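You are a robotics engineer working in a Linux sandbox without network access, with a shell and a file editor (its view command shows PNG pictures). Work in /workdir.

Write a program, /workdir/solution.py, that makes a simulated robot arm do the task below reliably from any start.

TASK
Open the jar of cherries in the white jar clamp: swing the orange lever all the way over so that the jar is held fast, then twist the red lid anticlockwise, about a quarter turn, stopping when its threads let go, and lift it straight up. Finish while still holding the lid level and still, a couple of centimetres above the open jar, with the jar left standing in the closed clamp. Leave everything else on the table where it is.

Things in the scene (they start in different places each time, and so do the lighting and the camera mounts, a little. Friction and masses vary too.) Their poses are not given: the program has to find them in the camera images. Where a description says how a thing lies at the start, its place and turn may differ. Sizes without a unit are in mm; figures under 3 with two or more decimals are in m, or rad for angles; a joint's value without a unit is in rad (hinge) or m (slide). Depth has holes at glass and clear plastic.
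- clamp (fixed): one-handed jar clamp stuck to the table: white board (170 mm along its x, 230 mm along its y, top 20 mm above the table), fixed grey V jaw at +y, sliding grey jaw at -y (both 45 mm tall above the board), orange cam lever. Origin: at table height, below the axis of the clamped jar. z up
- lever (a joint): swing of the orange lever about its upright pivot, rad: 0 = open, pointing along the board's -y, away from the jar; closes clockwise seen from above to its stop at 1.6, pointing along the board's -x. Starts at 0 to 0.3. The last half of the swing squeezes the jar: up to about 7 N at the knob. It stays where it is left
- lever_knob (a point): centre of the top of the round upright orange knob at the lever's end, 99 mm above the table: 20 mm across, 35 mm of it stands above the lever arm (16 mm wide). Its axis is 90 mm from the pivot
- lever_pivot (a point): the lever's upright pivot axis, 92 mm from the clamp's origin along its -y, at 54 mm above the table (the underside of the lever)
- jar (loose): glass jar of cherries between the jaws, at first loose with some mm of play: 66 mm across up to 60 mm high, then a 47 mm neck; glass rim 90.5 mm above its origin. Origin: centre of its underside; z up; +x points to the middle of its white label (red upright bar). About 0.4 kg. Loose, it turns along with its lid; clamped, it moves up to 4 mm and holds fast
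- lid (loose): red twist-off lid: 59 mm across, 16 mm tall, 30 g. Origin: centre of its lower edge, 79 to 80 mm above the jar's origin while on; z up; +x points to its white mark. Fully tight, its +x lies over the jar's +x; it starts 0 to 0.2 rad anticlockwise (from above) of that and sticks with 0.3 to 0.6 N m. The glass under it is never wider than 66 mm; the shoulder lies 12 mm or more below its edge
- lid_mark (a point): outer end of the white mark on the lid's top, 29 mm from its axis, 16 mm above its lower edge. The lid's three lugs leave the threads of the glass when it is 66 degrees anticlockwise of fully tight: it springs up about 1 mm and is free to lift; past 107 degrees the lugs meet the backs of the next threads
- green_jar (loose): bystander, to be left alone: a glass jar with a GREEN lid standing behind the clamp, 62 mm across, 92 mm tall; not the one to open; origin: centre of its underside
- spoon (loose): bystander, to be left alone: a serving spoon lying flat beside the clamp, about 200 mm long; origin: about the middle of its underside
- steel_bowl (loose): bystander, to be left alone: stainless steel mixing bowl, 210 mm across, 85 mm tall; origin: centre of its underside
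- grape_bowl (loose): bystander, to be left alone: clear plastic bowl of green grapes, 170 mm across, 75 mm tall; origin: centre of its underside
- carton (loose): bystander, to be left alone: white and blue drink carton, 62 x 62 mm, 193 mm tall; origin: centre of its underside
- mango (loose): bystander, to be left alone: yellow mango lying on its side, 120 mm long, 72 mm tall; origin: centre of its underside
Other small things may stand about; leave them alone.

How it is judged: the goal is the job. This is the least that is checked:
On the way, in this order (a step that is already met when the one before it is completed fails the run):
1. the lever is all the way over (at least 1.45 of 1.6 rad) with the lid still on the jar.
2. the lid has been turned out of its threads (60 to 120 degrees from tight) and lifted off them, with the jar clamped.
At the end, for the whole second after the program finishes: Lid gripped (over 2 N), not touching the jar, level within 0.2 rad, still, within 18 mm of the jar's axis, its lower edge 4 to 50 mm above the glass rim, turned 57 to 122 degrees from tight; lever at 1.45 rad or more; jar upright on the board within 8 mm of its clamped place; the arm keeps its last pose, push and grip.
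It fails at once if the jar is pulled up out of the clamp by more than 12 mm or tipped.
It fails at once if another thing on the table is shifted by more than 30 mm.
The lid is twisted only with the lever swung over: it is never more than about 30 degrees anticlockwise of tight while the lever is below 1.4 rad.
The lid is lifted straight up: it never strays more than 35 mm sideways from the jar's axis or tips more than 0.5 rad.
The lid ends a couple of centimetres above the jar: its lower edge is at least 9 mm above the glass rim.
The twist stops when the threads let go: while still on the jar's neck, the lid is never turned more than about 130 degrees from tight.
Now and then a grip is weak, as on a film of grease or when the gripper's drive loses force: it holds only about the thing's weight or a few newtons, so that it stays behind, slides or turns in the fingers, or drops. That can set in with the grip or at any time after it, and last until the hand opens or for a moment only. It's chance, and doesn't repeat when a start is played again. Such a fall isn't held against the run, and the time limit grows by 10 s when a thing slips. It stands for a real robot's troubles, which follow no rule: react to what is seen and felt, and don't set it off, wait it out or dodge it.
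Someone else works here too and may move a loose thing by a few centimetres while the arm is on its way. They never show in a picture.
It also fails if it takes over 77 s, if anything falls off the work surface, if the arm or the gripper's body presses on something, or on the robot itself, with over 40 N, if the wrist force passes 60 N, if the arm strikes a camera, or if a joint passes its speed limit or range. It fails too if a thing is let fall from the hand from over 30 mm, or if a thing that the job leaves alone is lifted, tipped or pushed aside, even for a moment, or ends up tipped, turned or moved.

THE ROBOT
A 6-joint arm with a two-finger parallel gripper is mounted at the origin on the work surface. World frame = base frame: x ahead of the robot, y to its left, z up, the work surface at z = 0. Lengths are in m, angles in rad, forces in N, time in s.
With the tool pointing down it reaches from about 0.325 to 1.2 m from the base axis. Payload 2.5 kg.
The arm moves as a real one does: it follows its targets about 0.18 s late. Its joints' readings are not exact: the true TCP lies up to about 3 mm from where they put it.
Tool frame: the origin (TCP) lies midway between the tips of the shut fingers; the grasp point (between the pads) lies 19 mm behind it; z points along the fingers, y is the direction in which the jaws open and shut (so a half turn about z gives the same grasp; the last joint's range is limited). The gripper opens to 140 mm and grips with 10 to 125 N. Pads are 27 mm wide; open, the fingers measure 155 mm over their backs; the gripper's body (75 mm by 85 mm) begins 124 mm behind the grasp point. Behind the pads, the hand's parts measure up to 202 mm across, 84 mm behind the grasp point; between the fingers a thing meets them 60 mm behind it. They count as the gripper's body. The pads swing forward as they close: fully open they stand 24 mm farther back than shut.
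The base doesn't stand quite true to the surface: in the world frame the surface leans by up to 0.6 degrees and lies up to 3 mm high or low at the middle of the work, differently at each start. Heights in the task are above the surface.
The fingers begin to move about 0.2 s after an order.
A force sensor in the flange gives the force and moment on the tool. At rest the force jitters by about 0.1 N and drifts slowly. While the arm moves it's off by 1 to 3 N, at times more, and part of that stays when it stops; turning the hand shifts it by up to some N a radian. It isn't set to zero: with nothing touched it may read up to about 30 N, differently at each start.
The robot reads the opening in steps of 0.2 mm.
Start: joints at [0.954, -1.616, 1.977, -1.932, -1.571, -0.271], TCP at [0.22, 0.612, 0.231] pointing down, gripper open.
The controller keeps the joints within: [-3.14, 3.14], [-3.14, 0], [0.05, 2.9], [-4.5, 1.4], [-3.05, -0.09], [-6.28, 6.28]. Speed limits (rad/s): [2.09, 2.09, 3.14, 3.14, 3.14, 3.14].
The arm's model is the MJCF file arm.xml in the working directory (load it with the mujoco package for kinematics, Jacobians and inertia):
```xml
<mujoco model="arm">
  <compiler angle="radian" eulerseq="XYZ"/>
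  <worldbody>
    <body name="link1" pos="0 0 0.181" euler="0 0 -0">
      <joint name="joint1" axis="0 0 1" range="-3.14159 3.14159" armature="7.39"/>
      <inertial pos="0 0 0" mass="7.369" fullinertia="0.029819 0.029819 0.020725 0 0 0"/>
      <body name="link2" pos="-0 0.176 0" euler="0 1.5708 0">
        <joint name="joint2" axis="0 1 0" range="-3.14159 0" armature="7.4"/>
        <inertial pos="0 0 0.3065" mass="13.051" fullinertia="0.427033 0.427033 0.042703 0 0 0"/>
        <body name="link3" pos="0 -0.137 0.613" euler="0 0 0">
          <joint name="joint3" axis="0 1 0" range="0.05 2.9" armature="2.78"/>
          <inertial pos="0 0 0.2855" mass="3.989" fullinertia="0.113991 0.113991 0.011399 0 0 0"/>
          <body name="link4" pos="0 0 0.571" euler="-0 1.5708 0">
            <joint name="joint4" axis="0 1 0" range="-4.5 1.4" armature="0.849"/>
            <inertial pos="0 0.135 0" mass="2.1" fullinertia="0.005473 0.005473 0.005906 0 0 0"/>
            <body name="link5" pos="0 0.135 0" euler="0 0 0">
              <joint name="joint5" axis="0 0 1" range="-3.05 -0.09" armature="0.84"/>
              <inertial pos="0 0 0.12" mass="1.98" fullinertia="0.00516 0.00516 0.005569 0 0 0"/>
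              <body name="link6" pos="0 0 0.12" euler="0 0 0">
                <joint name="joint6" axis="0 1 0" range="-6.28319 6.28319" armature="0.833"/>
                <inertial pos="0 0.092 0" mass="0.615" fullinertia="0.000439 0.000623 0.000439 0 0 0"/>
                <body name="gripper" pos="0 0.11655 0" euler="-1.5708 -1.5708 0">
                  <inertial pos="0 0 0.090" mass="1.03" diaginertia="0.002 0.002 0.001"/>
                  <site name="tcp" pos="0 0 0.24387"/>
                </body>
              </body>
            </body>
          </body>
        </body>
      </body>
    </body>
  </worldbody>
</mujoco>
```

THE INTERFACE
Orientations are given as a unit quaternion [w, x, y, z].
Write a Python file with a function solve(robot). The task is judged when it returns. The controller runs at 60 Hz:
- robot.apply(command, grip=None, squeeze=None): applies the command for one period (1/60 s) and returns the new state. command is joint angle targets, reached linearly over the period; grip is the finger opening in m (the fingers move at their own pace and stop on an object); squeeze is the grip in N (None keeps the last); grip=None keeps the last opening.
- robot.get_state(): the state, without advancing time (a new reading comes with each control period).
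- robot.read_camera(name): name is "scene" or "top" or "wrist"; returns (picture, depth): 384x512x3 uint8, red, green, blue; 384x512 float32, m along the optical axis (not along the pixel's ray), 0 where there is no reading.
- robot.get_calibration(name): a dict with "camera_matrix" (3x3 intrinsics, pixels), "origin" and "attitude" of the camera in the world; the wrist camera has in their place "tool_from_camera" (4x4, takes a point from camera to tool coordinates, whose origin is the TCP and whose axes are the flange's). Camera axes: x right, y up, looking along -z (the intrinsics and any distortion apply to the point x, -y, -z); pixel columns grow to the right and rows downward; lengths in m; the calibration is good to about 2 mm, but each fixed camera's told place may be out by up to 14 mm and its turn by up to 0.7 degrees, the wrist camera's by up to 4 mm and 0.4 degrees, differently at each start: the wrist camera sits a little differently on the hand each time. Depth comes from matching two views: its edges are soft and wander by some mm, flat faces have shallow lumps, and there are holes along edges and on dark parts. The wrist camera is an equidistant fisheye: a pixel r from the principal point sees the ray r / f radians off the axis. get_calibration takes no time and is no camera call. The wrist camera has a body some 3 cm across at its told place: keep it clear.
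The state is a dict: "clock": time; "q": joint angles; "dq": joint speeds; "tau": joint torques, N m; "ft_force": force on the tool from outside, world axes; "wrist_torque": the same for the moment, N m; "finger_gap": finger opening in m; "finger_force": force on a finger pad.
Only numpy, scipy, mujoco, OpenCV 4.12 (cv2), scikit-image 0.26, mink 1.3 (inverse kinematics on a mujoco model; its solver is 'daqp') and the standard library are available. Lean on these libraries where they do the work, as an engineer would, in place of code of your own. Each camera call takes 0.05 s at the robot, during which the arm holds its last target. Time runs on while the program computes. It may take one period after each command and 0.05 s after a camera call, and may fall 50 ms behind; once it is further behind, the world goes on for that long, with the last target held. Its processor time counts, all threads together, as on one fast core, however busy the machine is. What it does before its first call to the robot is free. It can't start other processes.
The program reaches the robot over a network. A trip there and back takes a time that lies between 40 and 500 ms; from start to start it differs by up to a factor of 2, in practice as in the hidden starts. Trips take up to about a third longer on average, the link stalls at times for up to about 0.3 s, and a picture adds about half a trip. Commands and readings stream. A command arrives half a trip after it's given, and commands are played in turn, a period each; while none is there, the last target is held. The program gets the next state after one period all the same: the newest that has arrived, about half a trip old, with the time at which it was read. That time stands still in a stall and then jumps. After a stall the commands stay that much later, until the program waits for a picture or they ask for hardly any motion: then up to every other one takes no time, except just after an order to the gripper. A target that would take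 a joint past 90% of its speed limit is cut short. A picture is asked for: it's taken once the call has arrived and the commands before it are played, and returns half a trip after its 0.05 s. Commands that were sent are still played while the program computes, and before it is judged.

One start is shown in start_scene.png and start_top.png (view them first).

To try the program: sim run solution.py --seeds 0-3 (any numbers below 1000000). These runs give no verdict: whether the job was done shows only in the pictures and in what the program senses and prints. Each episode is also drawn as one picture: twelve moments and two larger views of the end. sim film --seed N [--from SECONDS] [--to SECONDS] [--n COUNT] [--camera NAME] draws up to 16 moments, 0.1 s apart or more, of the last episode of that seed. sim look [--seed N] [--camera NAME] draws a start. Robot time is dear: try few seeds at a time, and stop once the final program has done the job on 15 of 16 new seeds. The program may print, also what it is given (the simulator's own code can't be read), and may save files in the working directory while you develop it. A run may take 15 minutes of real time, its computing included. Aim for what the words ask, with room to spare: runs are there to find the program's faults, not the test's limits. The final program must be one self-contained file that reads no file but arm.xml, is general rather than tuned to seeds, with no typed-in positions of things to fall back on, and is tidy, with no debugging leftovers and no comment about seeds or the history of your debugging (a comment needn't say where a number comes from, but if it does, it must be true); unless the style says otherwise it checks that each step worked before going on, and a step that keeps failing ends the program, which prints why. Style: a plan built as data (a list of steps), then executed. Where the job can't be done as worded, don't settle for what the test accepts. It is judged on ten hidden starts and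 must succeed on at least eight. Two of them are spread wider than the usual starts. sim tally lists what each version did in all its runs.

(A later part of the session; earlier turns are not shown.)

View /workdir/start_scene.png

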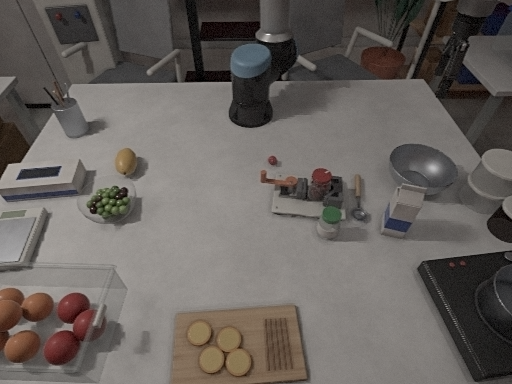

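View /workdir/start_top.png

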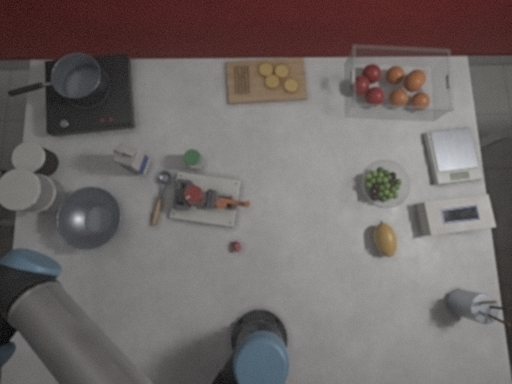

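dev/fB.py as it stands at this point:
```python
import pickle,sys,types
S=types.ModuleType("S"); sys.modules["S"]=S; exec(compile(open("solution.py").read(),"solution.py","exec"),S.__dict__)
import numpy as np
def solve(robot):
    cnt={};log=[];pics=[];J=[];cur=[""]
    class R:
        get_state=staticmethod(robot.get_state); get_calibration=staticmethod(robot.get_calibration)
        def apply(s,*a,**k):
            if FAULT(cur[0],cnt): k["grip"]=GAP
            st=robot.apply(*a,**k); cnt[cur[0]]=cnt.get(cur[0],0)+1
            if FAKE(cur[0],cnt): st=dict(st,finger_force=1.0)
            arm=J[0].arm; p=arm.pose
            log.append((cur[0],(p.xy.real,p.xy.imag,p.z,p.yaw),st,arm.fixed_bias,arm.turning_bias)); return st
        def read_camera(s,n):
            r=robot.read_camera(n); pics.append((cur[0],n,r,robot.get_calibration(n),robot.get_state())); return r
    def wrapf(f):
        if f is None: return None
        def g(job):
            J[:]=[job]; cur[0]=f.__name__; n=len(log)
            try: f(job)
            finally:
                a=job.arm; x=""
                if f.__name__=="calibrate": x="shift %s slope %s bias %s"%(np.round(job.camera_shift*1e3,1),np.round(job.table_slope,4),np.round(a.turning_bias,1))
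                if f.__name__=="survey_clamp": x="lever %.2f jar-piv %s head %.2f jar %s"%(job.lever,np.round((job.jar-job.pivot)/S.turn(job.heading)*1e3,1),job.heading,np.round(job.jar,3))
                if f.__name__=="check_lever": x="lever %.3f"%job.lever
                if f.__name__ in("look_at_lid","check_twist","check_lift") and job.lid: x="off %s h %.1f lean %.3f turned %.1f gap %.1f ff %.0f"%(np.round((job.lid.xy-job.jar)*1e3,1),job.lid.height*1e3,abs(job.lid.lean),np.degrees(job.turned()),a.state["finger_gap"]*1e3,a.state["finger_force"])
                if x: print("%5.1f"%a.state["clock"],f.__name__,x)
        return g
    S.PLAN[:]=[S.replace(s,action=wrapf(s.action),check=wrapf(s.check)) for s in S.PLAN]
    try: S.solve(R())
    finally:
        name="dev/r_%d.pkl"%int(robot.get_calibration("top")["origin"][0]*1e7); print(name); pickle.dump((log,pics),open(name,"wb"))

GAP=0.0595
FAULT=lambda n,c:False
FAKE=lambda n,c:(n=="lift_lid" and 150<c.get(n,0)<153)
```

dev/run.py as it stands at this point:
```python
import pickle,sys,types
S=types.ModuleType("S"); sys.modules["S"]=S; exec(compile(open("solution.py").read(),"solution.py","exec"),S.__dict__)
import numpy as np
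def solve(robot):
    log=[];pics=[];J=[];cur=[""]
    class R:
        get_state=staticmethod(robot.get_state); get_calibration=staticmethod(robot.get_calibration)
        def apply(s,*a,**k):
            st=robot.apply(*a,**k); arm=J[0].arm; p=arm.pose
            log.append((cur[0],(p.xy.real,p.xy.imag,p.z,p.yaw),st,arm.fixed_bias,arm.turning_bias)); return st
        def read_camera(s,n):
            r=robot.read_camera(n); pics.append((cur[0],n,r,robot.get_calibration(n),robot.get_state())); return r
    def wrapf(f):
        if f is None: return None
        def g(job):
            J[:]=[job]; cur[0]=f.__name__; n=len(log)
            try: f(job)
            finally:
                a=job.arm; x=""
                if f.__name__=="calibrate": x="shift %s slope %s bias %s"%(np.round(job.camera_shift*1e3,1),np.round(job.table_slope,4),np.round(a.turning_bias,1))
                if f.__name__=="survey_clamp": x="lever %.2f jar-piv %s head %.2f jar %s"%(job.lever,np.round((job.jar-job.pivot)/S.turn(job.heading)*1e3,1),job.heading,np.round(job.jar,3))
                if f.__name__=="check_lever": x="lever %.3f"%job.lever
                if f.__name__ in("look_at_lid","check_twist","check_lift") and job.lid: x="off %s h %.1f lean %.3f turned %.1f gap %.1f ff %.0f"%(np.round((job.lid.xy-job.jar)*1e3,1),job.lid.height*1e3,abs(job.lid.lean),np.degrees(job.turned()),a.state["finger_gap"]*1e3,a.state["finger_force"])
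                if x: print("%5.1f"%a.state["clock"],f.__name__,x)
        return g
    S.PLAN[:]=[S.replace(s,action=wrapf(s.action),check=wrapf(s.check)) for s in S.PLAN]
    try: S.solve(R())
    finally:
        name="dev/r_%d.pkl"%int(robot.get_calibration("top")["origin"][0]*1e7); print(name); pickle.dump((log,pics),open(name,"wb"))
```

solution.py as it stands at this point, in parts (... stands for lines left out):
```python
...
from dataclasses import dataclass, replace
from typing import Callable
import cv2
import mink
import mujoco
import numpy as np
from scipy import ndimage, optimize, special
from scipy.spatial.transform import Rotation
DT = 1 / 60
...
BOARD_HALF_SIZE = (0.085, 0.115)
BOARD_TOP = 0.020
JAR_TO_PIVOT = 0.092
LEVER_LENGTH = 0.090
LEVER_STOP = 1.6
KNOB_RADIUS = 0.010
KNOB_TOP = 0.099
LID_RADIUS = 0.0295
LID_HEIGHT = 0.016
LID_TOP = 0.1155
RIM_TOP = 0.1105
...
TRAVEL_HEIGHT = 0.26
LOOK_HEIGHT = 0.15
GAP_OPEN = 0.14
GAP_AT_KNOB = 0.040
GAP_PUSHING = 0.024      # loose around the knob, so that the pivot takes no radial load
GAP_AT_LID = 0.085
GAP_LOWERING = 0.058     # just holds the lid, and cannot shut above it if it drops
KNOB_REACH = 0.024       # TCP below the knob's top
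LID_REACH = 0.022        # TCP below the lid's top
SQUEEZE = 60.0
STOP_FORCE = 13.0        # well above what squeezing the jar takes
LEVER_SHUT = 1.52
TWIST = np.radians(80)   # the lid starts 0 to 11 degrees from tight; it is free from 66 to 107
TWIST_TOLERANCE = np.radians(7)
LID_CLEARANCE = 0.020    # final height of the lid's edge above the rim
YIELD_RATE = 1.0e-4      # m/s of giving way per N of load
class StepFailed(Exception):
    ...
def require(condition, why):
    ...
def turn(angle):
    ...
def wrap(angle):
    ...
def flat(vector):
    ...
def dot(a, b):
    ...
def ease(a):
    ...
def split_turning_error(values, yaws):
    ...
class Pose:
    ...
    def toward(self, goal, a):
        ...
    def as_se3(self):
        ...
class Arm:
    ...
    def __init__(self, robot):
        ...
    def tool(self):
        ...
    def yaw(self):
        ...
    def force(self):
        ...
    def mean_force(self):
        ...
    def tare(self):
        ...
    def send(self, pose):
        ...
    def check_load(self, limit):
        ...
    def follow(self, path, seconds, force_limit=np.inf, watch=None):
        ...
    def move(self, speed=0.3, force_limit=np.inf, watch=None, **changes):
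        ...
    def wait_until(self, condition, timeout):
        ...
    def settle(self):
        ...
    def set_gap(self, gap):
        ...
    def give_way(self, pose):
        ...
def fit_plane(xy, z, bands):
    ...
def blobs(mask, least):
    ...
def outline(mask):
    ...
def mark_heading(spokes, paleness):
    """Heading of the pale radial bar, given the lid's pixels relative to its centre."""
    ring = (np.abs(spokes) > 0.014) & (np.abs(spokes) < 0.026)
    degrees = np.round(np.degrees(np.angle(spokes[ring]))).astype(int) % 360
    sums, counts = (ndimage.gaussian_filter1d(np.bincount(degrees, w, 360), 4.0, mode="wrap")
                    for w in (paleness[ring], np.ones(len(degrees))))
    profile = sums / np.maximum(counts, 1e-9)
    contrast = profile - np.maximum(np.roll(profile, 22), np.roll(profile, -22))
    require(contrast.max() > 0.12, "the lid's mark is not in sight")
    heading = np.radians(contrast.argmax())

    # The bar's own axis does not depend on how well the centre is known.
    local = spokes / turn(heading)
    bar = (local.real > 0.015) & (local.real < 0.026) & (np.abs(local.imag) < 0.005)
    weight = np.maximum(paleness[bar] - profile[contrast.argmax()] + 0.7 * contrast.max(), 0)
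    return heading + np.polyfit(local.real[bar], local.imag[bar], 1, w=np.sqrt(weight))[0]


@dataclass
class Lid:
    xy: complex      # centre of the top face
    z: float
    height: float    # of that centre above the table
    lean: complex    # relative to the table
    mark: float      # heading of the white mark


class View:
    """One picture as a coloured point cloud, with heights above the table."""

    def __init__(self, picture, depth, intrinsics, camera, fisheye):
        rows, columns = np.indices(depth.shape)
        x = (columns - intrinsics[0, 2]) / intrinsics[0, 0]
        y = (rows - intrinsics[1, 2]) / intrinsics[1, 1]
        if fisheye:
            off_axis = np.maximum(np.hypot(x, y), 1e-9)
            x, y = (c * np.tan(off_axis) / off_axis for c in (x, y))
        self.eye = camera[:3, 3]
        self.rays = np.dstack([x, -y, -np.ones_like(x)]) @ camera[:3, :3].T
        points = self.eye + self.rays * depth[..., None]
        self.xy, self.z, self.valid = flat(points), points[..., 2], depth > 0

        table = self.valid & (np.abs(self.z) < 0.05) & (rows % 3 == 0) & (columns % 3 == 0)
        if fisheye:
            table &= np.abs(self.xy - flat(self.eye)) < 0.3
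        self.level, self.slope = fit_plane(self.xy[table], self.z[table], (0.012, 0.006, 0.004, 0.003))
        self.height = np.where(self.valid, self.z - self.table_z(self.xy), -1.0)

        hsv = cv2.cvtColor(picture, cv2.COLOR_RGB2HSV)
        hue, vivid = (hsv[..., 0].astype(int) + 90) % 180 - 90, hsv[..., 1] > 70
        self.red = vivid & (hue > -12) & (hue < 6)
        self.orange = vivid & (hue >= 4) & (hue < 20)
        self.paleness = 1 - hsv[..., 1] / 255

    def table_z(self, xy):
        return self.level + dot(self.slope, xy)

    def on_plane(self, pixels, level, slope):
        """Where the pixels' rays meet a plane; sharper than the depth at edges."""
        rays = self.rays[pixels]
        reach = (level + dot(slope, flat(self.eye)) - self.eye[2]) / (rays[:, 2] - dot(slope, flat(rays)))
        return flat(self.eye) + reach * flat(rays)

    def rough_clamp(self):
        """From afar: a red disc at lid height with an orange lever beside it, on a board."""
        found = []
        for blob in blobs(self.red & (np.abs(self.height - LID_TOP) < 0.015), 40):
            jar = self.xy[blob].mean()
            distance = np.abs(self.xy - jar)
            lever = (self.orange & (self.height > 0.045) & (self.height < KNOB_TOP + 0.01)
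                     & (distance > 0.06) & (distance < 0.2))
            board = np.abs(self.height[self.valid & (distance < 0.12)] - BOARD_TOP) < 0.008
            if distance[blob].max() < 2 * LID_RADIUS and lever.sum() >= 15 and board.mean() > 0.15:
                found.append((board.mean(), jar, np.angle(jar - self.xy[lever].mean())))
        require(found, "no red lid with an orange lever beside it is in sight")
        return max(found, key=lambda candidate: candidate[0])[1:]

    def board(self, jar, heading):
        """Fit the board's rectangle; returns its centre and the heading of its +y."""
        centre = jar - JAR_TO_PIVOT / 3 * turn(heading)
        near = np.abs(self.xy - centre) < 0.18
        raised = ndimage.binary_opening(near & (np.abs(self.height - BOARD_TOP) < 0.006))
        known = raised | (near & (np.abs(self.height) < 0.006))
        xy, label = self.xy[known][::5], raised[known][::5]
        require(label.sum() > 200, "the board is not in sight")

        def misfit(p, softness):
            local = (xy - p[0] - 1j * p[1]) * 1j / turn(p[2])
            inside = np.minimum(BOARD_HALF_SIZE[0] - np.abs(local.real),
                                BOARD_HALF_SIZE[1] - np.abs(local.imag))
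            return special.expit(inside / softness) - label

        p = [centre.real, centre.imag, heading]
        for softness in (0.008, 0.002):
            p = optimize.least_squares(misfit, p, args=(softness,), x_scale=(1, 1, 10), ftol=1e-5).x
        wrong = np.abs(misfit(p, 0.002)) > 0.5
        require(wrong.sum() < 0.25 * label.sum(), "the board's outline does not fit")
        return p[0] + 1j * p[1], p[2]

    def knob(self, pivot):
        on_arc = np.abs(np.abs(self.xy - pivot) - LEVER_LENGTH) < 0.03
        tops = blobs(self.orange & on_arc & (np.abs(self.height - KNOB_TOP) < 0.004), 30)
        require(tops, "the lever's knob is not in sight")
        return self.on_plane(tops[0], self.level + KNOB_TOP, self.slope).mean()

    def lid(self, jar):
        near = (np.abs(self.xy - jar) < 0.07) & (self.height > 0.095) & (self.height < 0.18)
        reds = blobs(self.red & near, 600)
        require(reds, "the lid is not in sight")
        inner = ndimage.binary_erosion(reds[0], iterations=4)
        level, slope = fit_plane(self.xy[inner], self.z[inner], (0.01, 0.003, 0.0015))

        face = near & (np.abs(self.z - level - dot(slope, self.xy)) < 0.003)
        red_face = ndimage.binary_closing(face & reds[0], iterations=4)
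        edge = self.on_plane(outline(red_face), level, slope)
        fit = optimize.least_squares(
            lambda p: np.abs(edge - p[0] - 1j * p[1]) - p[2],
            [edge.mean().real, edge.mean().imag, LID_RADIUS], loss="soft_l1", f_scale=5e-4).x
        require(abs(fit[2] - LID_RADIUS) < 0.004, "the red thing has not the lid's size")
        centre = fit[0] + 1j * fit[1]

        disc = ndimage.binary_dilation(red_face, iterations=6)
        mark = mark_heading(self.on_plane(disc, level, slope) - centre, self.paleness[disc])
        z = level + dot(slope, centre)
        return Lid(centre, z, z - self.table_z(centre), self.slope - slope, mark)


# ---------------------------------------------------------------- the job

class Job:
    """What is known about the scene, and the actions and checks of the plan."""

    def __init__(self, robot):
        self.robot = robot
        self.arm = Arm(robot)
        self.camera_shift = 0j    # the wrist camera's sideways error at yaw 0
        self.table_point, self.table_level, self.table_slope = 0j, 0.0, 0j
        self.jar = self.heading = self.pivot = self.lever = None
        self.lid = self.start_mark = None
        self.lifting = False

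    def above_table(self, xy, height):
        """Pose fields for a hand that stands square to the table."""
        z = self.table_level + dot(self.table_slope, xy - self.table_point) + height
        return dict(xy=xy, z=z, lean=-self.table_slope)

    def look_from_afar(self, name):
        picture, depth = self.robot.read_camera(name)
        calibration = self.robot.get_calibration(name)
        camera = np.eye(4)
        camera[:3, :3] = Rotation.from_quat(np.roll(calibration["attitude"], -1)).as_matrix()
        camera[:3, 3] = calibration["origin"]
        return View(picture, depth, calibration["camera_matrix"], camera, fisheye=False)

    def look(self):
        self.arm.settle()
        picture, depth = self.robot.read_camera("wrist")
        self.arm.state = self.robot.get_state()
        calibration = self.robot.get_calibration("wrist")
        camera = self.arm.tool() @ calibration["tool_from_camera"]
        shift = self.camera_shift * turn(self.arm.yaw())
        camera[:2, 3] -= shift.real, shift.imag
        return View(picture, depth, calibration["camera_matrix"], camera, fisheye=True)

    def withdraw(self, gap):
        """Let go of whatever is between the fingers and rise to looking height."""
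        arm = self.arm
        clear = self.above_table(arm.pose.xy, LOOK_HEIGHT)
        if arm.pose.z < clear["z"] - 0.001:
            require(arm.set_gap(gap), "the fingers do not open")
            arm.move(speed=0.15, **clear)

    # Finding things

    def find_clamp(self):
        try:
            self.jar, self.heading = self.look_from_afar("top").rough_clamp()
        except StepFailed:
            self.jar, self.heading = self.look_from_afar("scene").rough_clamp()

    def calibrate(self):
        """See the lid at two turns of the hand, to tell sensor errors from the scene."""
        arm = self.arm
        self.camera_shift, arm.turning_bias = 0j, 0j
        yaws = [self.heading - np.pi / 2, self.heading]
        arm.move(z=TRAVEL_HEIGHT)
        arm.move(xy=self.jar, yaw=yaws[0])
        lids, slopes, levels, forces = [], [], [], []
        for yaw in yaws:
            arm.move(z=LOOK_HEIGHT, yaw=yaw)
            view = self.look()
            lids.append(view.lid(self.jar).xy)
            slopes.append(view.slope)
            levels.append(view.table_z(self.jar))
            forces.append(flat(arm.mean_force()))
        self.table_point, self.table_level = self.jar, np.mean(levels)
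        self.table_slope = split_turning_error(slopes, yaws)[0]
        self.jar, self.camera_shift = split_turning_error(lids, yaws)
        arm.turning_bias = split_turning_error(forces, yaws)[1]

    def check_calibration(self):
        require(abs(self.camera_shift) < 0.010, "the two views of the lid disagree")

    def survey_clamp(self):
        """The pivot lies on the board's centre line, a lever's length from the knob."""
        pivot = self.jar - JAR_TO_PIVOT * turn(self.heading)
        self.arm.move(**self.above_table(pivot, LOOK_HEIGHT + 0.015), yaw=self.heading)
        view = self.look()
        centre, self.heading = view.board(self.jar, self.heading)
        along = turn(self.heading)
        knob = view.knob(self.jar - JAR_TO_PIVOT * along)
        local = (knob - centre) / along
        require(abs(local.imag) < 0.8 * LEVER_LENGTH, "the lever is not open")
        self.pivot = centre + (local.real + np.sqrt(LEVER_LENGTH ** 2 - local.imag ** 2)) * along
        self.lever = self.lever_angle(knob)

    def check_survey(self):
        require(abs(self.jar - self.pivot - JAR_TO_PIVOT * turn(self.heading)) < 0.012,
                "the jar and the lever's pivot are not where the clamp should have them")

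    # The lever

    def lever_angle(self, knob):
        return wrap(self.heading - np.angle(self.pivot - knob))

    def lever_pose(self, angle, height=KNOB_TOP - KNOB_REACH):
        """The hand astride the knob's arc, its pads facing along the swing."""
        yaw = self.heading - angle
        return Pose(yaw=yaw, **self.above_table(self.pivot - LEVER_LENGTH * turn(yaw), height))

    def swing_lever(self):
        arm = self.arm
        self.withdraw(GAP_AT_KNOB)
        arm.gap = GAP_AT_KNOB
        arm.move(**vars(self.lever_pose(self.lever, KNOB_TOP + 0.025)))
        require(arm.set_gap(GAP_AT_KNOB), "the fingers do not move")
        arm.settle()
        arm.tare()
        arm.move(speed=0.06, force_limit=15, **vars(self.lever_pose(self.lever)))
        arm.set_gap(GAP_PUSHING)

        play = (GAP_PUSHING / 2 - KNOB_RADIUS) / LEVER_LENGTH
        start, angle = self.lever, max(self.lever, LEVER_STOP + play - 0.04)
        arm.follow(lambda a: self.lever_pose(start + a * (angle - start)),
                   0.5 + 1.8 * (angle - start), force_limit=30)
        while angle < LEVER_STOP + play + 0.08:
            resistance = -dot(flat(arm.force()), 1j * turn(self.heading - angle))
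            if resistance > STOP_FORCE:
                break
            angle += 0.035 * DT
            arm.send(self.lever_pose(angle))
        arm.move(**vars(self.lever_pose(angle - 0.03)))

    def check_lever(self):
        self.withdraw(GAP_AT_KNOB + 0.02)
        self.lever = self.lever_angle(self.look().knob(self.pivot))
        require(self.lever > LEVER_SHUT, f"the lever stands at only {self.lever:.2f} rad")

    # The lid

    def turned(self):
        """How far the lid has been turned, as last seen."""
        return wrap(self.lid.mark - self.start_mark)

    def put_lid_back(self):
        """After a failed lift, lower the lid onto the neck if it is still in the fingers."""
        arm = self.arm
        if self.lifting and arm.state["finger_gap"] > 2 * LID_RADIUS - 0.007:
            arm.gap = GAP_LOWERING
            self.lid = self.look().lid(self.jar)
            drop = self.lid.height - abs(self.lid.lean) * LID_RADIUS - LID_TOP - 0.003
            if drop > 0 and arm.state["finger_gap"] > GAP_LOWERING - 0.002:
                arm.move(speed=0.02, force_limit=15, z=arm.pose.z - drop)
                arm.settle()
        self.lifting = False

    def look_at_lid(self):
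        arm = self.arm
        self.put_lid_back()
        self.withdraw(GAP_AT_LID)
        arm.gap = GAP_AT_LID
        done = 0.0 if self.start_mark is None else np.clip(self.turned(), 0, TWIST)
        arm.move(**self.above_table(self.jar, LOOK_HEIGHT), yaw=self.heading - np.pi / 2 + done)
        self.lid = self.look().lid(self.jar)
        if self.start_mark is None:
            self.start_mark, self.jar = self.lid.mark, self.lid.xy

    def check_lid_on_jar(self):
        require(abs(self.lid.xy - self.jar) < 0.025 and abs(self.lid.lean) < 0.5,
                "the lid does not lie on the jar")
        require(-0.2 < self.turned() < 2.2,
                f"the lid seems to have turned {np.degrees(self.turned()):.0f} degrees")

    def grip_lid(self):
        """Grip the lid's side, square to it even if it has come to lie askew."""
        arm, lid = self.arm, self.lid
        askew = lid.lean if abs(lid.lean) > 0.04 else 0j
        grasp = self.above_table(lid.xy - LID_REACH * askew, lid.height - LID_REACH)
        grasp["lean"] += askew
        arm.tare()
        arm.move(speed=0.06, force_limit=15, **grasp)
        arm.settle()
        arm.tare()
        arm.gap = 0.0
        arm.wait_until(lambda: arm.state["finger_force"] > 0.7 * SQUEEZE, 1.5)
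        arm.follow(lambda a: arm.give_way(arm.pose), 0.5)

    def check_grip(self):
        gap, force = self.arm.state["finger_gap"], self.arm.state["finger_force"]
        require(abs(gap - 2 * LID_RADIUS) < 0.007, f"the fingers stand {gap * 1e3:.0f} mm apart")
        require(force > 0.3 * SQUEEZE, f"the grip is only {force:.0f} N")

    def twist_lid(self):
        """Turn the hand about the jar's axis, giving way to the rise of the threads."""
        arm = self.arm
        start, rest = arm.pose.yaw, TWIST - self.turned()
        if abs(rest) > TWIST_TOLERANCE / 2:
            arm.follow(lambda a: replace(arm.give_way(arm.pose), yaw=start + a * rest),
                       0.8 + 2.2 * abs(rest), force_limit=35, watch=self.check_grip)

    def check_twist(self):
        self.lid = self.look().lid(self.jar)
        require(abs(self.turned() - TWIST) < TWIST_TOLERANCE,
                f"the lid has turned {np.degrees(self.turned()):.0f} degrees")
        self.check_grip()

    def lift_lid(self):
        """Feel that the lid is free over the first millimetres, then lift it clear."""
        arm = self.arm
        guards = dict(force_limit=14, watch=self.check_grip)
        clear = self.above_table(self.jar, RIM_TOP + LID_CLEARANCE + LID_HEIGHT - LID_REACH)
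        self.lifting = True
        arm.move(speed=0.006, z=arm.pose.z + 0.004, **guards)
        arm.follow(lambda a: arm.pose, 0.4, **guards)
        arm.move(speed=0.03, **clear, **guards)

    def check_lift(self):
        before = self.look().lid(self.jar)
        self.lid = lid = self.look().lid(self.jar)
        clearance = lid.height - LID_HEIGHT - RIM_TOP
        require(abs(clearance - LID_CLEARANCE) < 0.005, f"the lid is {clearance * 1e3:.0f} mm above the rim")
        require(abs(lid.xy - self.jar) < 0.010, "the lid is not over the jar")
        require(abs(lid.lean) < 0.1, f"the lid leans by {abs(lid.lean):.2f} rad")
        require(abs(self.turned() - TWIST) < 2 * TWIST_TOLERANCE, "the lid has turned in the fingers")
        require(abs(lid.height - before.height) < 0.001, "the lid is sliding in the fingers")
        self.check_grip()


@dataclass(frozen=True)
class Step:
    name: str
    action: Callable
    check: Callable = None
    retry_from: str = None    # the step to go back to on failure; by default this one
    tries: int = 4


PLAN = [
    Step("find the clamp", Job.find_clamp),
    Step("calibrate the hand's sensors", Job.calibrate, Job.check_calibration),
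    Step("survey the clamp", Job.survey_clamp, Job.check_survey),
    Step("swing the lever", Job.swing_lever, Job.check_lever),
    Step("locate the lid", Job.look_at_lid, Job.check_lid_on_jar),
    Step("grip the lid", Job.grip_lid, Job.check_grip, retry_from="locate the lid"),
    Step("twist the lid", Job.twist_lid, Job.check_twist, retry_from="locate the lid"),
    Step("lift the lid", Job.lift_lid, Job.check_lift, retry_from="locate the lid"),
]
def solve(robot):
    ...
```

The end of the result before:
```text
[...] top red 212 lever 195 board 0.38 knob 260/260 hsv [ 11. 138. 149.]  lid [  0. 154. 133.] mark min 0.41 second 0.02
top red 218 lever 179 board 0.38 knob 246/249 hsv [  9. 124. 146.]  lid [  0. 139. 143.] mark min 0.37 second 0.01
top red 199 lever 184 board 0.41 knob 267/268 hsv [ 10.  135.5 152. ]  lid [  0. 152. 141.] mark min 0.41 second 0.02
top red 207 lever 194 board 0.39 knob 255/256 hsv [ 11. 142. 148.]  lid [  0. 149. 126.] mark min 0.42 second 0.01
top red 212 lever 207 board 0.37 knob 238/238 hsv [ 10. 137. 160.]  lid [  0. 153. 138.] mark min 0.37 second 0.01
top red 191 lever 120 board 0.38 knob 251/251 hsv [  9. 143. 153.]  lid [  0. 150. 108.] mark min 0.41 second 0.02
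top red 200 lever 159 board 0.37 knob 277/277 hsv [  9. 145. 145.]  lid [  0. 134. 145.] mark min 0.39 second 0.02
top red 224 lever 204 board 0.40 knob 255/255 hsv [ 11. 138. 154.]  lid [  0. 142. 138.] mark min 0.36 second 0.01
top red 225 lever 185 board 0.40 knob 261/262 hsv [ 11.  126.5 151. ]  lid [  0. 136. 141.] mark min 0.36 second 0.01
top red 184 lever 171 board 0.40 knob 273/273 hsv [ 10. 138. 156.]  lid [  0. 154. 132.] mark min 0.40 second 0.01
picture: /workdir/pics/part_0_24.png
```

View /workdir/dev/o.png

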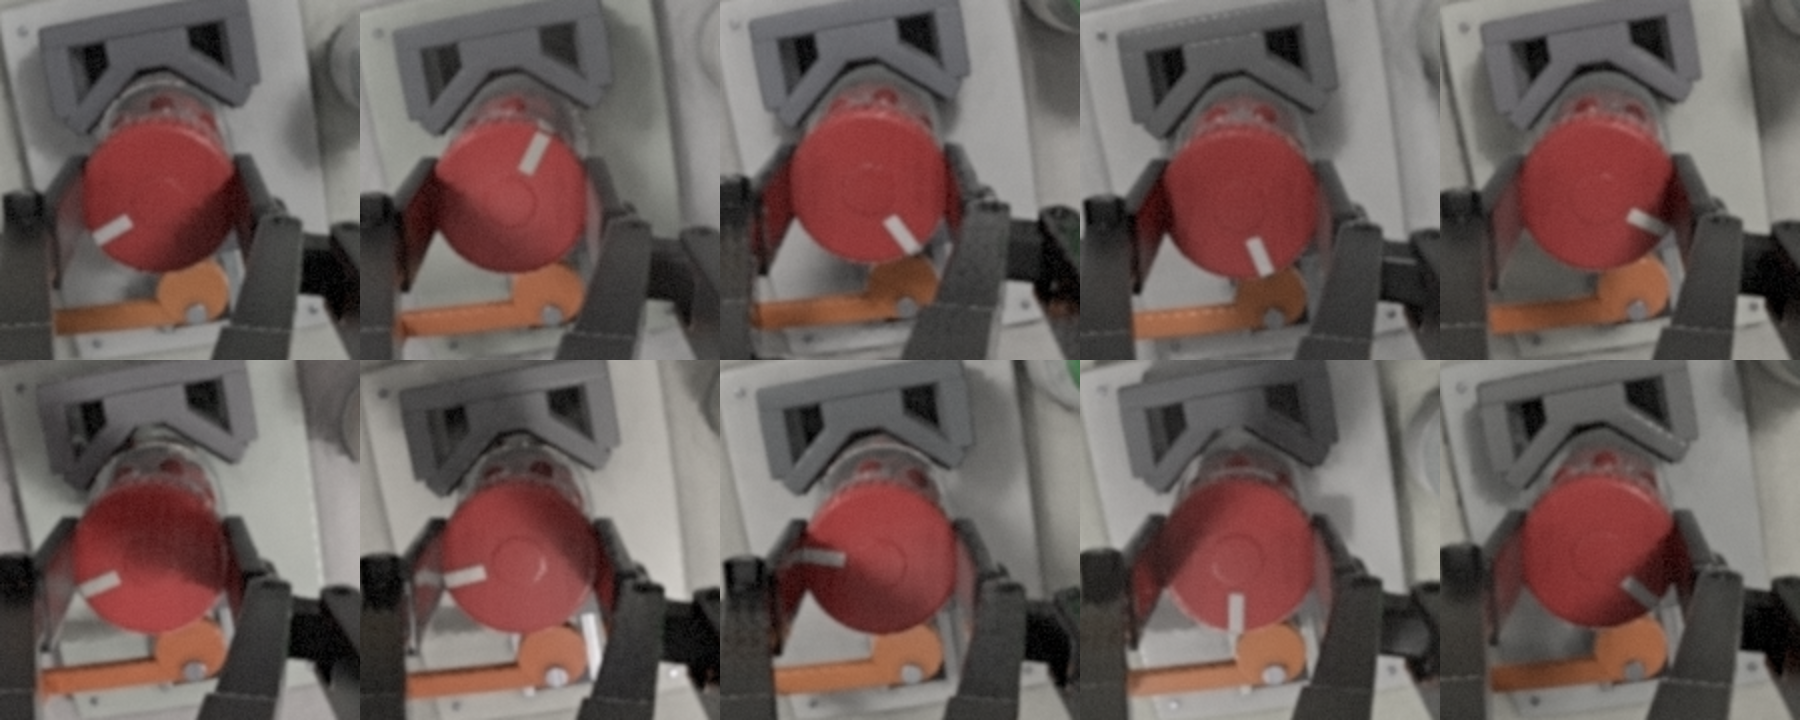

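```bash
cd /workdir; sed -n '/^class Job/,$p' solution.py | head -150; sim run solution.py --seeds 100-107
```

```text
class Job:
    """What is known about the scene, and the actions and checks of the plan."""

    def __init__(self, robot):
        self.robot = robot
        self.arm = Arm(robot)
        self.camera_shift = 0j    # the wrist camera's sideways error at yaw 0
        self.table_point, self.table_level, self.table_slope = 0j, 0.0, 0j
        self.jar = self.heading = self.pivot = self.lever = None
        self.lid = self.start_mark = None
        self.lifting = False

    def above_table(self, xy, height):
        """Pose fields for a hand that stands square to the table."""
        z = self.table_level + dot(self.table_slope, xy - self.table_point) + height
        return dict(xy=xy, z=z, lean=-self.table_slope)

    def look_from_afar(self, name):
        picture, depth = self.robot.read_camera(name)
        calibration = self.robot.get_calibration(name)
        camera = np.eye(4)
        camera[:3, :3] = Rotation.from_quat(np.roll(calibration["attitude"], -1)).as_matrix()
        camera[:3, 3] = calibration["origin"]
        return View(picture, depth, calibration["camera_matrix"], camera, fisheye=False)

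    def look(self):
        self.arm.settle()
        picture, depth = self.robot.read_camera("wrist")
        self.arm.state = self.robot.get_state()
        calibration = self.robot.get_calibration("wrist")
        camera = self.arm.tool() @ calibration["tool_from_camera"]
        shift = self.camera_shift * turn(self.arm.yaw())
        camera[:2, 3] -= shift.real, shift.imag
        return View(picture, depth, calibration["camera_matrix"], camera, fisheye=True)

    def withdraw(self, gap):
        """Let go of whatever is between the fingers and rise to looking height."""
        arm = self.arm
        clear = self.above_table(arm.pose.xy, LOOK_HEIGHT)
        if arm.pose.z < clear["z"] - 0.001:
            require(arm.set_gap(gap), "the fingers do not open")
            arm.move(speed=0.15, **clear)

    # Finding things

    def find_clamp(self):
        try:
            self.jar, self.heading = self.look_from_afar("top").rough_clamp()
        except StepFailed:
            self.jar, self.heading = self.look_from_afar("scene").rough_clamp()

    def calibrate(self):
        """See the lid at two turns of the hand, to tell sensor errors from the scene."""
        arm = self.arm
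        self.camera_shift, arm.turning_bias = 0j, 0j
        yaws = [self.heading - np.pi / 2, self.heading]
        arm.move(z=TRAVEL_HEIGHT)
        arm.move(xy=self.jar, yaw=yaws[0])
        lids, slopes, levels, forces = [], [], [], []
        for yaw in yaws:
            arm.move(z=LOOK_HEIGHT, yaw=yaw)
            view = self.look()
            lids.append(view.lid(self.jar).xy)
            slopes.append(view.slope)
            levels.append(view.table_z(self.jar))
            forces.append(flat(arm.mean_force()))
        self.table_point, self.table_level = self.jar, np.mean(levels)
        self.table_slope = split_turning_error(slopes, yaws)[0]
        self.jar, self.camera_shift = split_turning_error(lids, yaws)
        arm.turning_bias = split_turning_error(forces, yaws)[1]

    def check_calibration(self):
        require(abs(self.camera_shift) < 0.010, "the two views of the lid disagree")

    def survey_clamp(self):
        """The pivot lies on the board's centre line, a lever's length from the knob."""
        pivot = self.jar - JAR_TO_PIVOT * turn(self.heading)
        self.arm.move(**self.above_table(pivot, LOOK_HEIGHT + 0.015), yaw=self.heading)
        view = self.look()
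        centre, self.heading = view.board(self.jar, self.heading)
        along = turn(self.heading)
        knob = view.knob(self.jar - JAR_TO_PIVOT * along)
        local = (knob - centre) / along
        require(abs(local.imag) < 0.8 * LEVER_LENGTH, "the lever is not open")
        self.pivot = centre + (local.real + np.sqrt(LEVER_LENGTH ** 2 - local.imag ** 2)) * along
        self.lever = self.lever_angle(knob)

    def check_survey(self):
        require(abs(self.jar - self.pivot - JAR_TO_PIVOT * turn(self.heading)) < 0.012,
                "the jar and the lever's pivot are not where the clamp should have them")

    # The lever

    def lever_angle(self, knob):
        return wrap(self.heading - np.angle(self.pivot - knob))

    def lever_pose(self, angle, height=KNOB_TOP - KNOB_REACH):
        """The hand astride the knob's arc, its pads facing along the swing."""
        yaw = self.heading - angle
        return Pose(yaw=yaw, **self.above_table(self.pivot - LEVER_LENGTH * turn(yaw), height))

    def swing_lever(self):
        arm = self.arm
        self.withdraw(GAP_AT_KNOB)
        arm.gap = GAP_AT_KNOB
        arm.move(**vars(self.lever_pose(self.lever, KNOB_TOP + 0.025)))
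        require(arm.set_gap(GAP_AT_KNOB), "the fingers do not move")
        arm.settle()
        arm.tare()
        arm.move(speed=0.06, force_limit=15, **vars(self.lever_pose(self.lever)))
        arm.set_gap(GAP_PUSHING)

        play = (GAP_PUSHING / 2 - KNOB_RADIUS) / LEVER_LENGTH
        start, angle = self.lever, max(self.lever, LEVER_STOP + play - 0.04)
        arm.follow(lambda a: self.lever_pose(start + a * (angle - start)),
                   0.5 + 1.8 * (angle - start), force_limit=30)
        while angle < LEVER_STOP + play + 0.08:
            resistance = -dot(flat(arm.force()), 1j * turn(self.heading - angle))
            if resistance > STOP_FORCE:
                break
            angle += 0.035 * DT
            arm.send(self.lever_pose(angle))
        arm.move(**vars(self.lever_pose(angle - 0.03)))

    def check_lever(self):
        self.withdraw(GAP_AT_KNOB + 0.02)
        self.lever = self.lever_angle(self.look().knob(self.pivot))
        require(self.lever > LEVER_SHUT, f"the lever stands at only {self.lever:.2f} rad")

    # The lid

    def turned(self):
        """How far the lid has been turned, as last seen."""
        return wrap(self.lid.mark - self.start_mark)

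    def put_lid_back(self):
        """After a failed lift, lower the lid onto the neck if it is still in the fingers."""
        arm = self.arm
        if self.lifting and arm.state["finger_gap"] > 2 * LID_RADIUS - 0.007:
            arm.gap = GAP_LOWERING
            self.lid = self.look().lid(self.jar)
            drop = self.lid.height - abs(self.lid.lean) * LID_RADIUS - LID_TOP - 0.003
            if drop > 0 and arm.state["finger_gap"] > GAP_LOWERING - 0.002:
                arm.move(speed=0.02, force_limit=15, z=arm.pose.z - drop)
                arm.settle()
        self.lifting = False

    def look_at_lid(self):
        arm = self.arm
        self.put_lid_back()
seed 100: ran (39.31 s, 0.23 s of it while the program computed)
  peaks (forces smoothed over 0.04 s; joint_speed as a share of its limit): {'wrist_N': 22.54, 'joint_speed': 0.62}
  printed:
    Could not grip the lid: the grip is only 2 N. Trying again.
    The jar is open.
seed 101: ran (33.66 s, 0.47 s of it while the program computed)
  peaks (forces smoothed over 0.04 s; joint_speed as a share of its limit): {'wrist_N': 24.13, 'joint_speed': 0.62}
  printed:
    The jar is open.
seed 102: ran (33.79 s, 0.12 s of it while the program computed)
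  peaks (forces smoothed over 0.04 s; joint_speed as a share of its limit): {'wrist_N': 25.61, 'joint_speed': 0.62}
  printed:
    The jar is open.
seed 103: ran (33.69 s, 0.06 s of it while the program computed)
  peaks (forces smoothed over 0.04 s; joint_speed as a share of its limit): {'wrist_N': 25.28, 'joint_speed': 0.62}
  printed:
    The jar is open.
seed 104: ran (41.21 s, 0.34 s of it while the program computed)
  peaks (forces smoothed over 0.04 s; joint_speed as a share of its limit): {'wrist_N': 23.37, 'joint_speed': 0.62}
  printed:
    Could not twist the lid: the grip is only 13 N. Trying again.
    The jar is open.
seed 105: ran (39.58 s, 0.17 s of it while the program computed)
  peaks (forces smoothed over 0.04 s; joint_speed as a share of its limit): {'wrist_N': 22.66, 'joint_speed': 0.62}
  printed:
    Could not grip the lid: the grip is only 2 N. Trying again.
    The jar is open.
seed 106: ran (34.37 s, 0.14 s of it while the program computed)
  peaks (forces smoothed over 0.04 s; joint_speed as a share of its limit): {'wrist_N': 25.0, 'joint_speed': 0.61}
  printed:
    The jar is open.
seed 107: ran (35.13 s, 0.27 s of it while the program computed)
  peaks (forces smoothed over 0.04 s; joint_speed as a share of its limit): {'wrist_N': 25.1, 'joint_speed': 0.62}
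  printed:
    The jar is open.
seed 100 drawn, picture: /workdir/pics/film_24_100.png
seed 101 drawn, picture: /workdir/pics/film_24_101.png
seed 102 drawn, picture: /workdir/pics/film_24_102.png
seed 103 drawn, picture: /workdir/pics/film_24_103.png
seed 104 drawn, picture: /workdir/pics/film_24_104.png
seed 105 drawn, picture: /workdir/pics/film_24_105.png
seed 106 drawn, picture: /workdir/pics/film_24_106.png
seed 107 drawn, picture: /workdir/pics/film_24_107.png
8 run
```

```bash
cd /workdir; python - <<'E'
s=open("solution.py").read()
def rep(a,b):
    global s
    assert s.count(a)==1,a
    s=s.replace(a,b)
rep("        self.lever = self.lever_angle(knob)\n","")
rep('''    def lever_angle(self, knob):
        return wrap(self.heading - np.angle(self.pivot - knob))
''','''    def look_at_lever(self):
        self.withdraw(GAP_AT_KNOB + 0.02)
        knob = self.look().knob(self.pivot)
        self.lever = wrap(self.heading - np.angle(self.pivot - knob))

    def check_lever_in_range(self):
        require(-0.15 < self.lever < LEVER_STOP + 0.15, f"the lever seems to stand at {self.lever:.2f} rad")
''')
rep("        self.withdraw(GAP_AT_KNOB)\n","")
rep('''        self.withdraw(GAP_AT_KNOB + 0.02)
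        self.lever = self.lever_angle(self.look().knob(self.pivot))
''','''        self.look_at_lever()
''')
rep('''    Step("swing the lever", Job.swing_lever, Job.check_lever),''','''    Step("locate the knob", Job.look_at_lever, Job.check_lever_in_range),
    Step("swing the lever", Job.swing_lever, Job.check_lever, retry_from="locate the knob"),''')
rep("self.jar = self.heading = self.pivot = self.lever = None","self.heading = None       # of the board's +y\n        self.jar = self.pivot = self.lever = None")
open("solution.py","w").write(s)
r=open("dev/fB.py").read().replace("st=dict(st,finger_force=1.0)","st=dict(st,ft_force=st['ft_force']+40)").replace('n=="lift_lid" and 150<c.get(n,0)<153','n=="swing_lever" and c.get(n,0)==290')
open("dev/fC.py","w").write(r)
E
sim run dev/fC.py --seeds 30
```

```text
seed 30: stopped at 9.41 s: the program stopped with an error, or used up its computing time (9.41 s, 0.11 s of it while the program computed)
  peaks (forces smoothed over 0.04 s; joint_speed as a share of its limit): {'wrist_N': 1.43, 'joint_speed': 0.62}
  printed:
    Traceback (most recent call last):
      File "/workdir/dev/fC.py", line 30, in solve
        try: S.solve(R())
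             ~~~~~~~^^^^^
      File "solution.py", line 603, in solve
        step.action(job)
        ~~~~~~~~~~~^^^^^
      File "/workdir/dev/fC.py", line 24, in g
        if f.__name__=="survey_clamp": x="lever %.2f jar-piv %s head %.2f jar %s"%(job.lever,np.round((job.jar-job.pivot)/S.turn(job.heading)*1e3,1),job.heading,np.round(job.jar,3))
                                         ~~~~~~~~~~~~~~~~~~~~~~~~~~~~~~~~~~~~~~~~^~~~~~~~~~~~~~~~~~~~~~~~~~~~~~~~~~~~~~~~~~~~~~~~~~~~~~~~~~~~~~~~~~~~~~~~~~~~~~~~~~~~~~~~~~~~~~~~~~~~
    TypeError: must be real number, not NoneType
      7.7 calibrate shift (0.1+1.1j) slope (0.002-0.0039j) bias (1.2+1.2j)
    dev/r_2737783.pkl
seed 30 drawn, picture: /workdir/pics/film_25_30.png
1 run
```

```bash
cd /workdir; sed -i 's/%(job.lever,np.round/%(0,np.round/; s/f.__name__=="check_lever"/f.__name__ in ("check_lever","look_at_lever")/' dev/fC.py dev/run.py; sim run dev/fC.py --seeds 30
```

```text
seed 30: ran (39.71 s, 0.19 s of it while the program computed)
  peaks (forces smoothed over 0.04 s; joint_speed as a share of its limit): {'wrist_N': 26.01, 'joint_speed': 0.62}
  printed:
      7.7 calibrate shift (0.1+1.1j) slope (0.002-0.0039j) bias (1.2+1.2j)
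      9.3 survey_clamp lever 0.00 jar-piv (88.8-1.2j) head 1.63 jar (0.6+0.044j)
      9.6 look_at_lever lever 0.269
    Could not swing the lever: the hand met 71 N. Trying again.
     16.8 look_at_lever lever 1.190
     25.3 check_lever lever 1.578
     26.9 look_at_lid off 0j h 115.4 lean 0.001 turned 0.0 gap 85.0 ff 0
     34.5 check_twist off (-0.3+0.1j) h 116.2 lean 0.006 turned 80.6 gap 55.8 ff 60
     38.2 check_lift off (-0.2+0.3j) h 145.8 lean 0.002 turned 80.4 gap 55.8 ff 60
    The jar is open.
    dev/r_2737783.pkl
seed 30 drawn, picture: /workdir/pics/film_26_30.png
1 run
```

```bash
cd /workdir; sim run solution.py --seeds 200-215 | grep -v "printed:"; python - <<'E'
import cv2,glob,numpy as np
T=[]
for s in range(200,216):
    f=glob.glob("pics/film_*_%d.png"%s)
    if not f: print("no film",s); continue
    im=cv2.imread(f[0]); t=np.hstack([cv2.resize(im[450:675,900:1200][40:180,70:230],(240,210)),cv2.resize(im[800:1010,180:420],(240,210))]); cv2.putText(t,str(s),(3,15),0,.5,(0,255,255)); T.append(t)
while len(T)%4: T.append(T[0]*0)
cv2.imwrite("dev/o.png",np.vstack([np.hstack(T[i:i+4]) for i in range(0,len(T),4)]))
E
```

View /workdir/dev/o.png

```text
seed 200: ran (35.24 s, 0.15 s of it while the program computed)
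  peaks (forces smoothed over 0.04 s; joint_speed as a share of its limit): {'wrist_N': 23.97, 'joint_speed': 0.6}
    The jar is open.
seed 201: ran (34.12 s, 0.26 s of it while the program computed)
  peaks (forces smoothed over 0.04 s; joint_speed as a share of its limit): {'wrist_N': 25.86, 'joint_speed': 0.56}
    The jar is open.
seed 202: ran (33.67 s, 0.13 s of it while the program computed)
  peaks (forces smoothed over 0.04 s; joint_speed as a share of its limit): {'wrist_N': 25.4, 'joint_speed': 0.62}
    The jar is open.
seed 203: ran (33.97 s, 0.11 s of it while the program computed)
  peaks (forces smoothed over 0.04 s; joint_speed as a share of its limit): {'wrist_N': 26.75, 'joint_speed': 0.62}
    The jar is open.
seed 204: ran (34.86 s, 0.24 s of it while the program computed)
  peaks (forces smoothed over 0.04 s; joint_speed as a share of its limit): {'wrist_N': 20.56, 'joint_speed': 0.62}
    The jar is open.
seed 205: ran (35.27 s, 0.26 s of it while the program computed)
  peaks (forces smoothed over 0.04 s; joint_speed as a share of its limit): {'wrist_N': 25.15, 'joint_speed': 0.62}
    The jar is open.
seed 206: ran (35.23 s, 0.25 s of it while the program computed)
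  peaks (forces smoothed over 0.04 s; joint_speed as a share of its limit): {'wrist_N': 23.7, 'joint_speed': 0.6}
    The jar is open.
seed 207: ran (33.72 s, 0.21 s of it while the program computed)
  peaks (forces smoothed over 0.04 s; joint_speed as a share of its limit): {'wrist_N': 22.07, 'joint_speed': 0.62}
    The jar is open.
seed 208: ran (35.08 s, 0.33 s of it while the program computed)
  peaks (forces smoothed over 0.04 s; joint_speed as a share of its limit): {'wrist_N': 22.78, 'joint_speed': 0.62}
    The jar is open.
seed 209: ran (34.39 s, 0.19 s of it while the program computed)
  peaks (forces smoothed over 0.04 s; joint_speed as a share of its limit): {'wrist_N': 23.76, 'joint_speed': 0.61}
    The jar is open.
seed 210: ran (41.98 s, 0.38 s of it while the program computed)
  peaks (forces smoothed over 0.04 s; joint_speed as a share of its limit): {'wrist_N': 20.47, 'joint_speed': 0.62}
    Could not lift the lid: the lid is 13 mm above the rim. Trying again.
    The jar is open.
seed 211: ran (36.45 s, 0.18 s of it while the program computed)
  peaks (forces smoothed over 0.04 s; joint_speed as a share of its limit): {'wrist_N': 26.44, 'joint_speed': 0.62}
    The jar is open.
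seed 212: ran (34.03 s, 0.18 s of it while the program computed)
  peaks (forces smoothed over 0.04 s; joint_speed as a share of its limit): {'wrist_N': 30.62, 'joint_speed': 0.62}
    The jar is open.
seed 213: ran (34.88 s, 0.47 s of it while the program computed)
  peaks (forces smoothed over 0.04 s; joint_speed as a share of its limit): {'wrist_N': 23.92, 'joint_speed': 0.61}
    The jar is open.
seed 214: ran (39.99 s, 0.12 s of it while the program computed)
  peaks (forces smoothed over 0.04 s; joint_speed as a share of its limit): {'wrist_N': 25.92, 'joint_speed': 0.6}
    Could not grip the lid: the grip is only 2 N. Trying again.
    The jar is open.
seed 215: ran (41.23 s, 0.48 s of it while the program computed)
  peaks (forces smoothed over 0.04 s; joint_speed as a share of its limit): {'wrist_N': 30.35, 'joint_speed': 0.62}
    Could not twist the lid: the grip is only 11 N. Trying again.
    The jar is open.
seed 200 drawn, picture: /workdir/pics/film_42_200.png
seed 201 drawn, picture: /workdir/pics/film_42_201.png
seed 202 drawn, picture: /workdir/pics/film_42_202.png
seed 203 drawn, picture: /workdir/pics/film_42_203.png
seed 204 drawn, picture: /workdir/pics/film_42_204.png
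seed 205 drawn, picture: /workdir/pics/film_42_205.png
seed 206 drawn, picture: /workdir/pics/film_42_206.png
seed 207 drawn, picture: /workdir/pics/film_42_207.png
seed 208 drawn, picture: /workdir/pics/film_42_208.png
seed 209 drawn, picture: /workdir/pics/film_42_209.png
seed 210 drawn, picture: /workdir/pics/film_42_210.png
seed 211 drawn, picture: /workdir/pics/film_42_211.png
seed 212 drawn, picture: /workdir/pics/film_42_212.png
seed 213 drawn, picture: /workdir/pics/film_42_213.png
seed 214 drawn, picture: /workdir/pics/film_42_214.png
seed 215 drawn, picture: /workdir/pics/film_42_215.png
16 run
```

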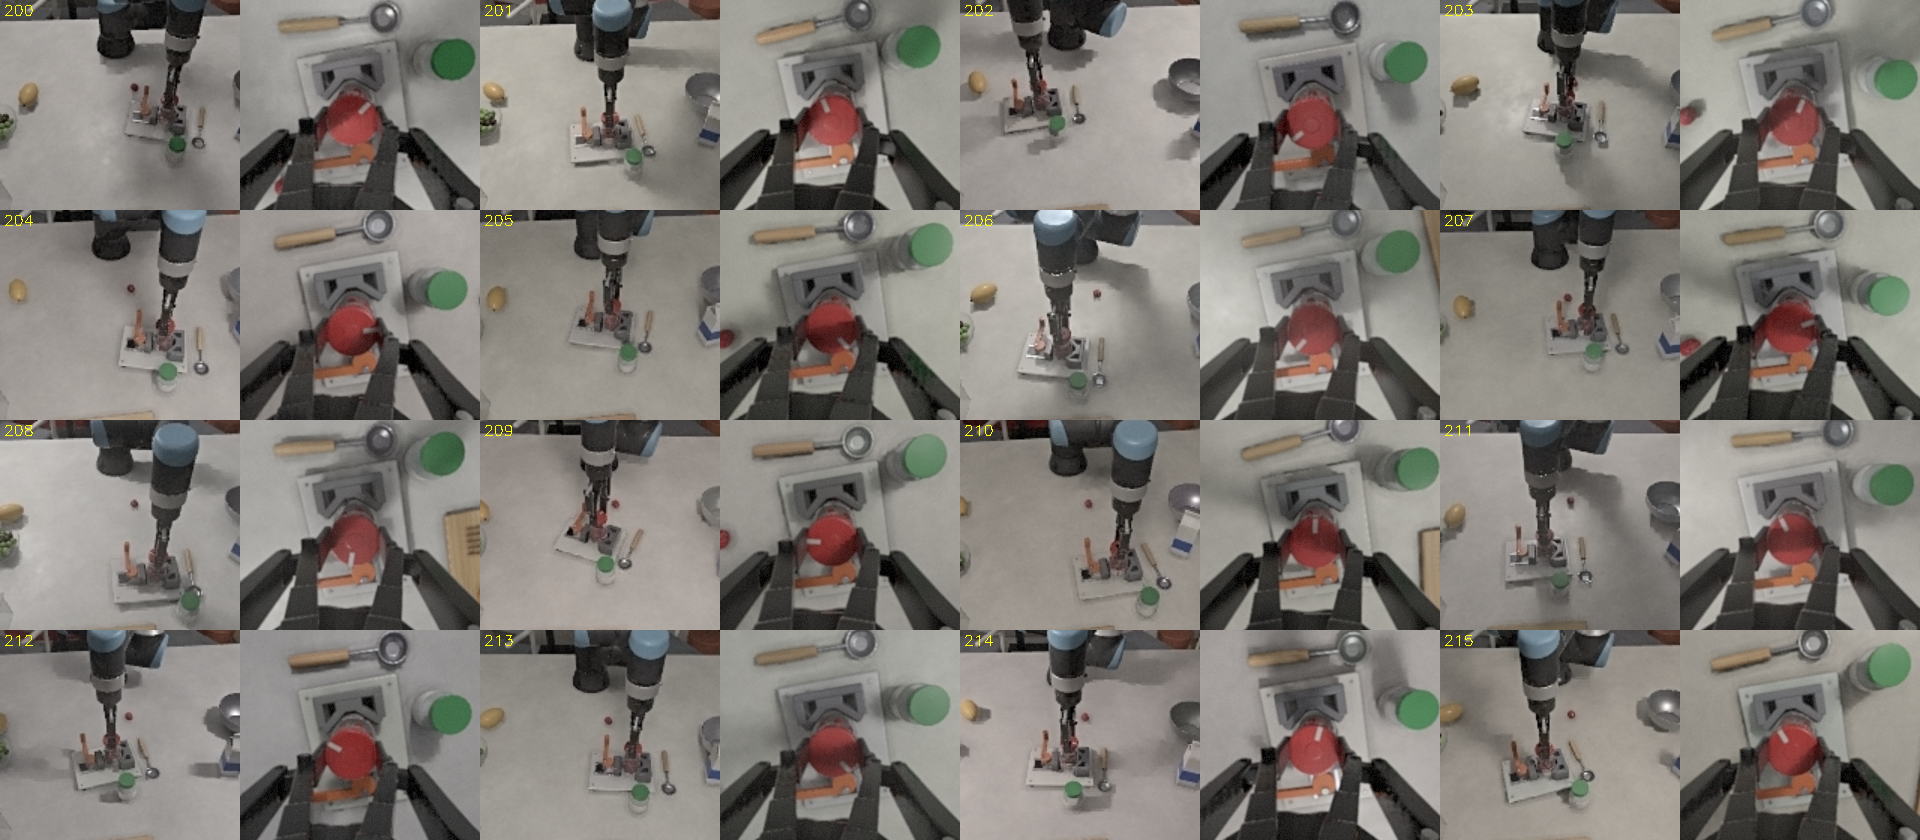

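```bash
cd /workdir; sim tally solution.py; ls -l solution.py; python -m py_compile solution.py && echo ok; grep -niE "seed|pickle|open\(|debug|todo" solution.py; grep -n "print(" solution.py; tail -42 solution.py
```

```text
version 1, dev/cap.py: 4 runs, on seeds 0-3; peak wrist force 0 N, highest fall 0 mm, largest shift of a thing to be left alone 0 mm
version 2, dev/cap2.py: 2 runs, on seeds 0-1; peak wrist force 1 N, highest fall 0 mm, largest shift of a thing to be left alone 0 mm
version 3, dev/run.py: 1 runs, on seeds 0; peak wrist force 23 N, highest fall 0 mm, largest shift of a thing to be left alone 0 mm
version 4, dev/fA.py: 1 runs, on seeds 1; peak wrist force 24 N, highest fall 19 mm, largest shift of a thing to be left alone 0 mm
version 5, dev/fB.py: 1 runs, on seeds 2; peak wrist force 21 N, highest fall 0 mm, largest shift of a thing to be left alone 0 mm
version 6, dev/fB.py: 1 runs, on seeds 3; peak wrist force 28 N, highest fall 0 mm, largest shift of a thing to be left alone 0 mm
version 7, dev/run.py: 6 runs, on seeds 20-25; peak wrist force 25 N, highest fall 0 mm, largest shift of a thing to be left alone 0 mm
version 8, solution.py: 8 runs, on seeds 100-107; peak wrist force 26 N, highest fall 0 mm, largest shift of a thing to be left alone 0 mm
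version 9, dev/fC.py: 1 runs, on seeds 30; peak wrist force 1 N, highest fall 0 mm, largest shift of a thing to be left alone 0 mm
version 10, dev/fC.py: 1 runs, on seeds 30; peak wrist force 26 N, highest fall 0 mm, largest shift of a thing to be left alone 0 mm
version 11, solution.py as it stands: 16 runs, on seeds 200-215; peak wrist force 31 N, highest fall 8 mm, largest shift of a thing to be left alone 0 mm
-rw-r--r-- 1 agent agent 25983 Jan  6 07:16 solution.py
ok
610:                print(f"Giving up: could not {step.name}: {why}.")
612:            print(f"Could not {step.name}: {why}. Trying again.")
614:    print("The jar is open.")
class Step:
    name: str
    action: Callable
    check: Callable = None
    retry_from: str = None    # the step to go back to on failure; by default this one
    tries: int = 4


PLAN = [
    Step("find the clamp", Job.find_clamp),
    Step("calibrate the hand's sensors", Job.calibrate, Job.check_calibration),
    Step("survey the clamp", Job.survey_clamp, Job.check_survey),
    Step("locate the knob", Job.look_at_lever, Job.check_lever_in_range),
    Step("swing the lever", Job.swing_lever, Job.check_lever, retry_from="locate the knob"),
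    Step("locate the lid", Job.look_at_lid, Job.check_lid_on_jar),
    Step("grip the lid", Job.grip_lid, Job.check_grip, retry_from="locate the lid"),
    Step("twist the lid", Job.twist_lid, Job.check_twist, retry_from="locate the lid"),
    Step("lift the lid", Job.lift_lid, Job.check_lift, retry_from="locate the lid"),
]


def solve(robot):
    cv2.setNumThreads(1)
    job = Job(robot)
    names = [step.name for step in PLAN]
    failures = dict.fromkeys(names, 0)
    index = 0
    while index < len(PLAN):
        step = PLAN[index]
        try:
            step.action(job)
            if step.check:
                step.check(job)
            index += 1
        except StepFailed as why:
            failures[step.name] += 1
            if failures[step.name] == step.tries:
                print(f"Giving up: could not {step.name}: {why}.")
                return
            print(f"Could not {step.name}: {why}. Trying again.")
            index = names.index(step.retry_from or step.name)
    print("The jar is open.")
```

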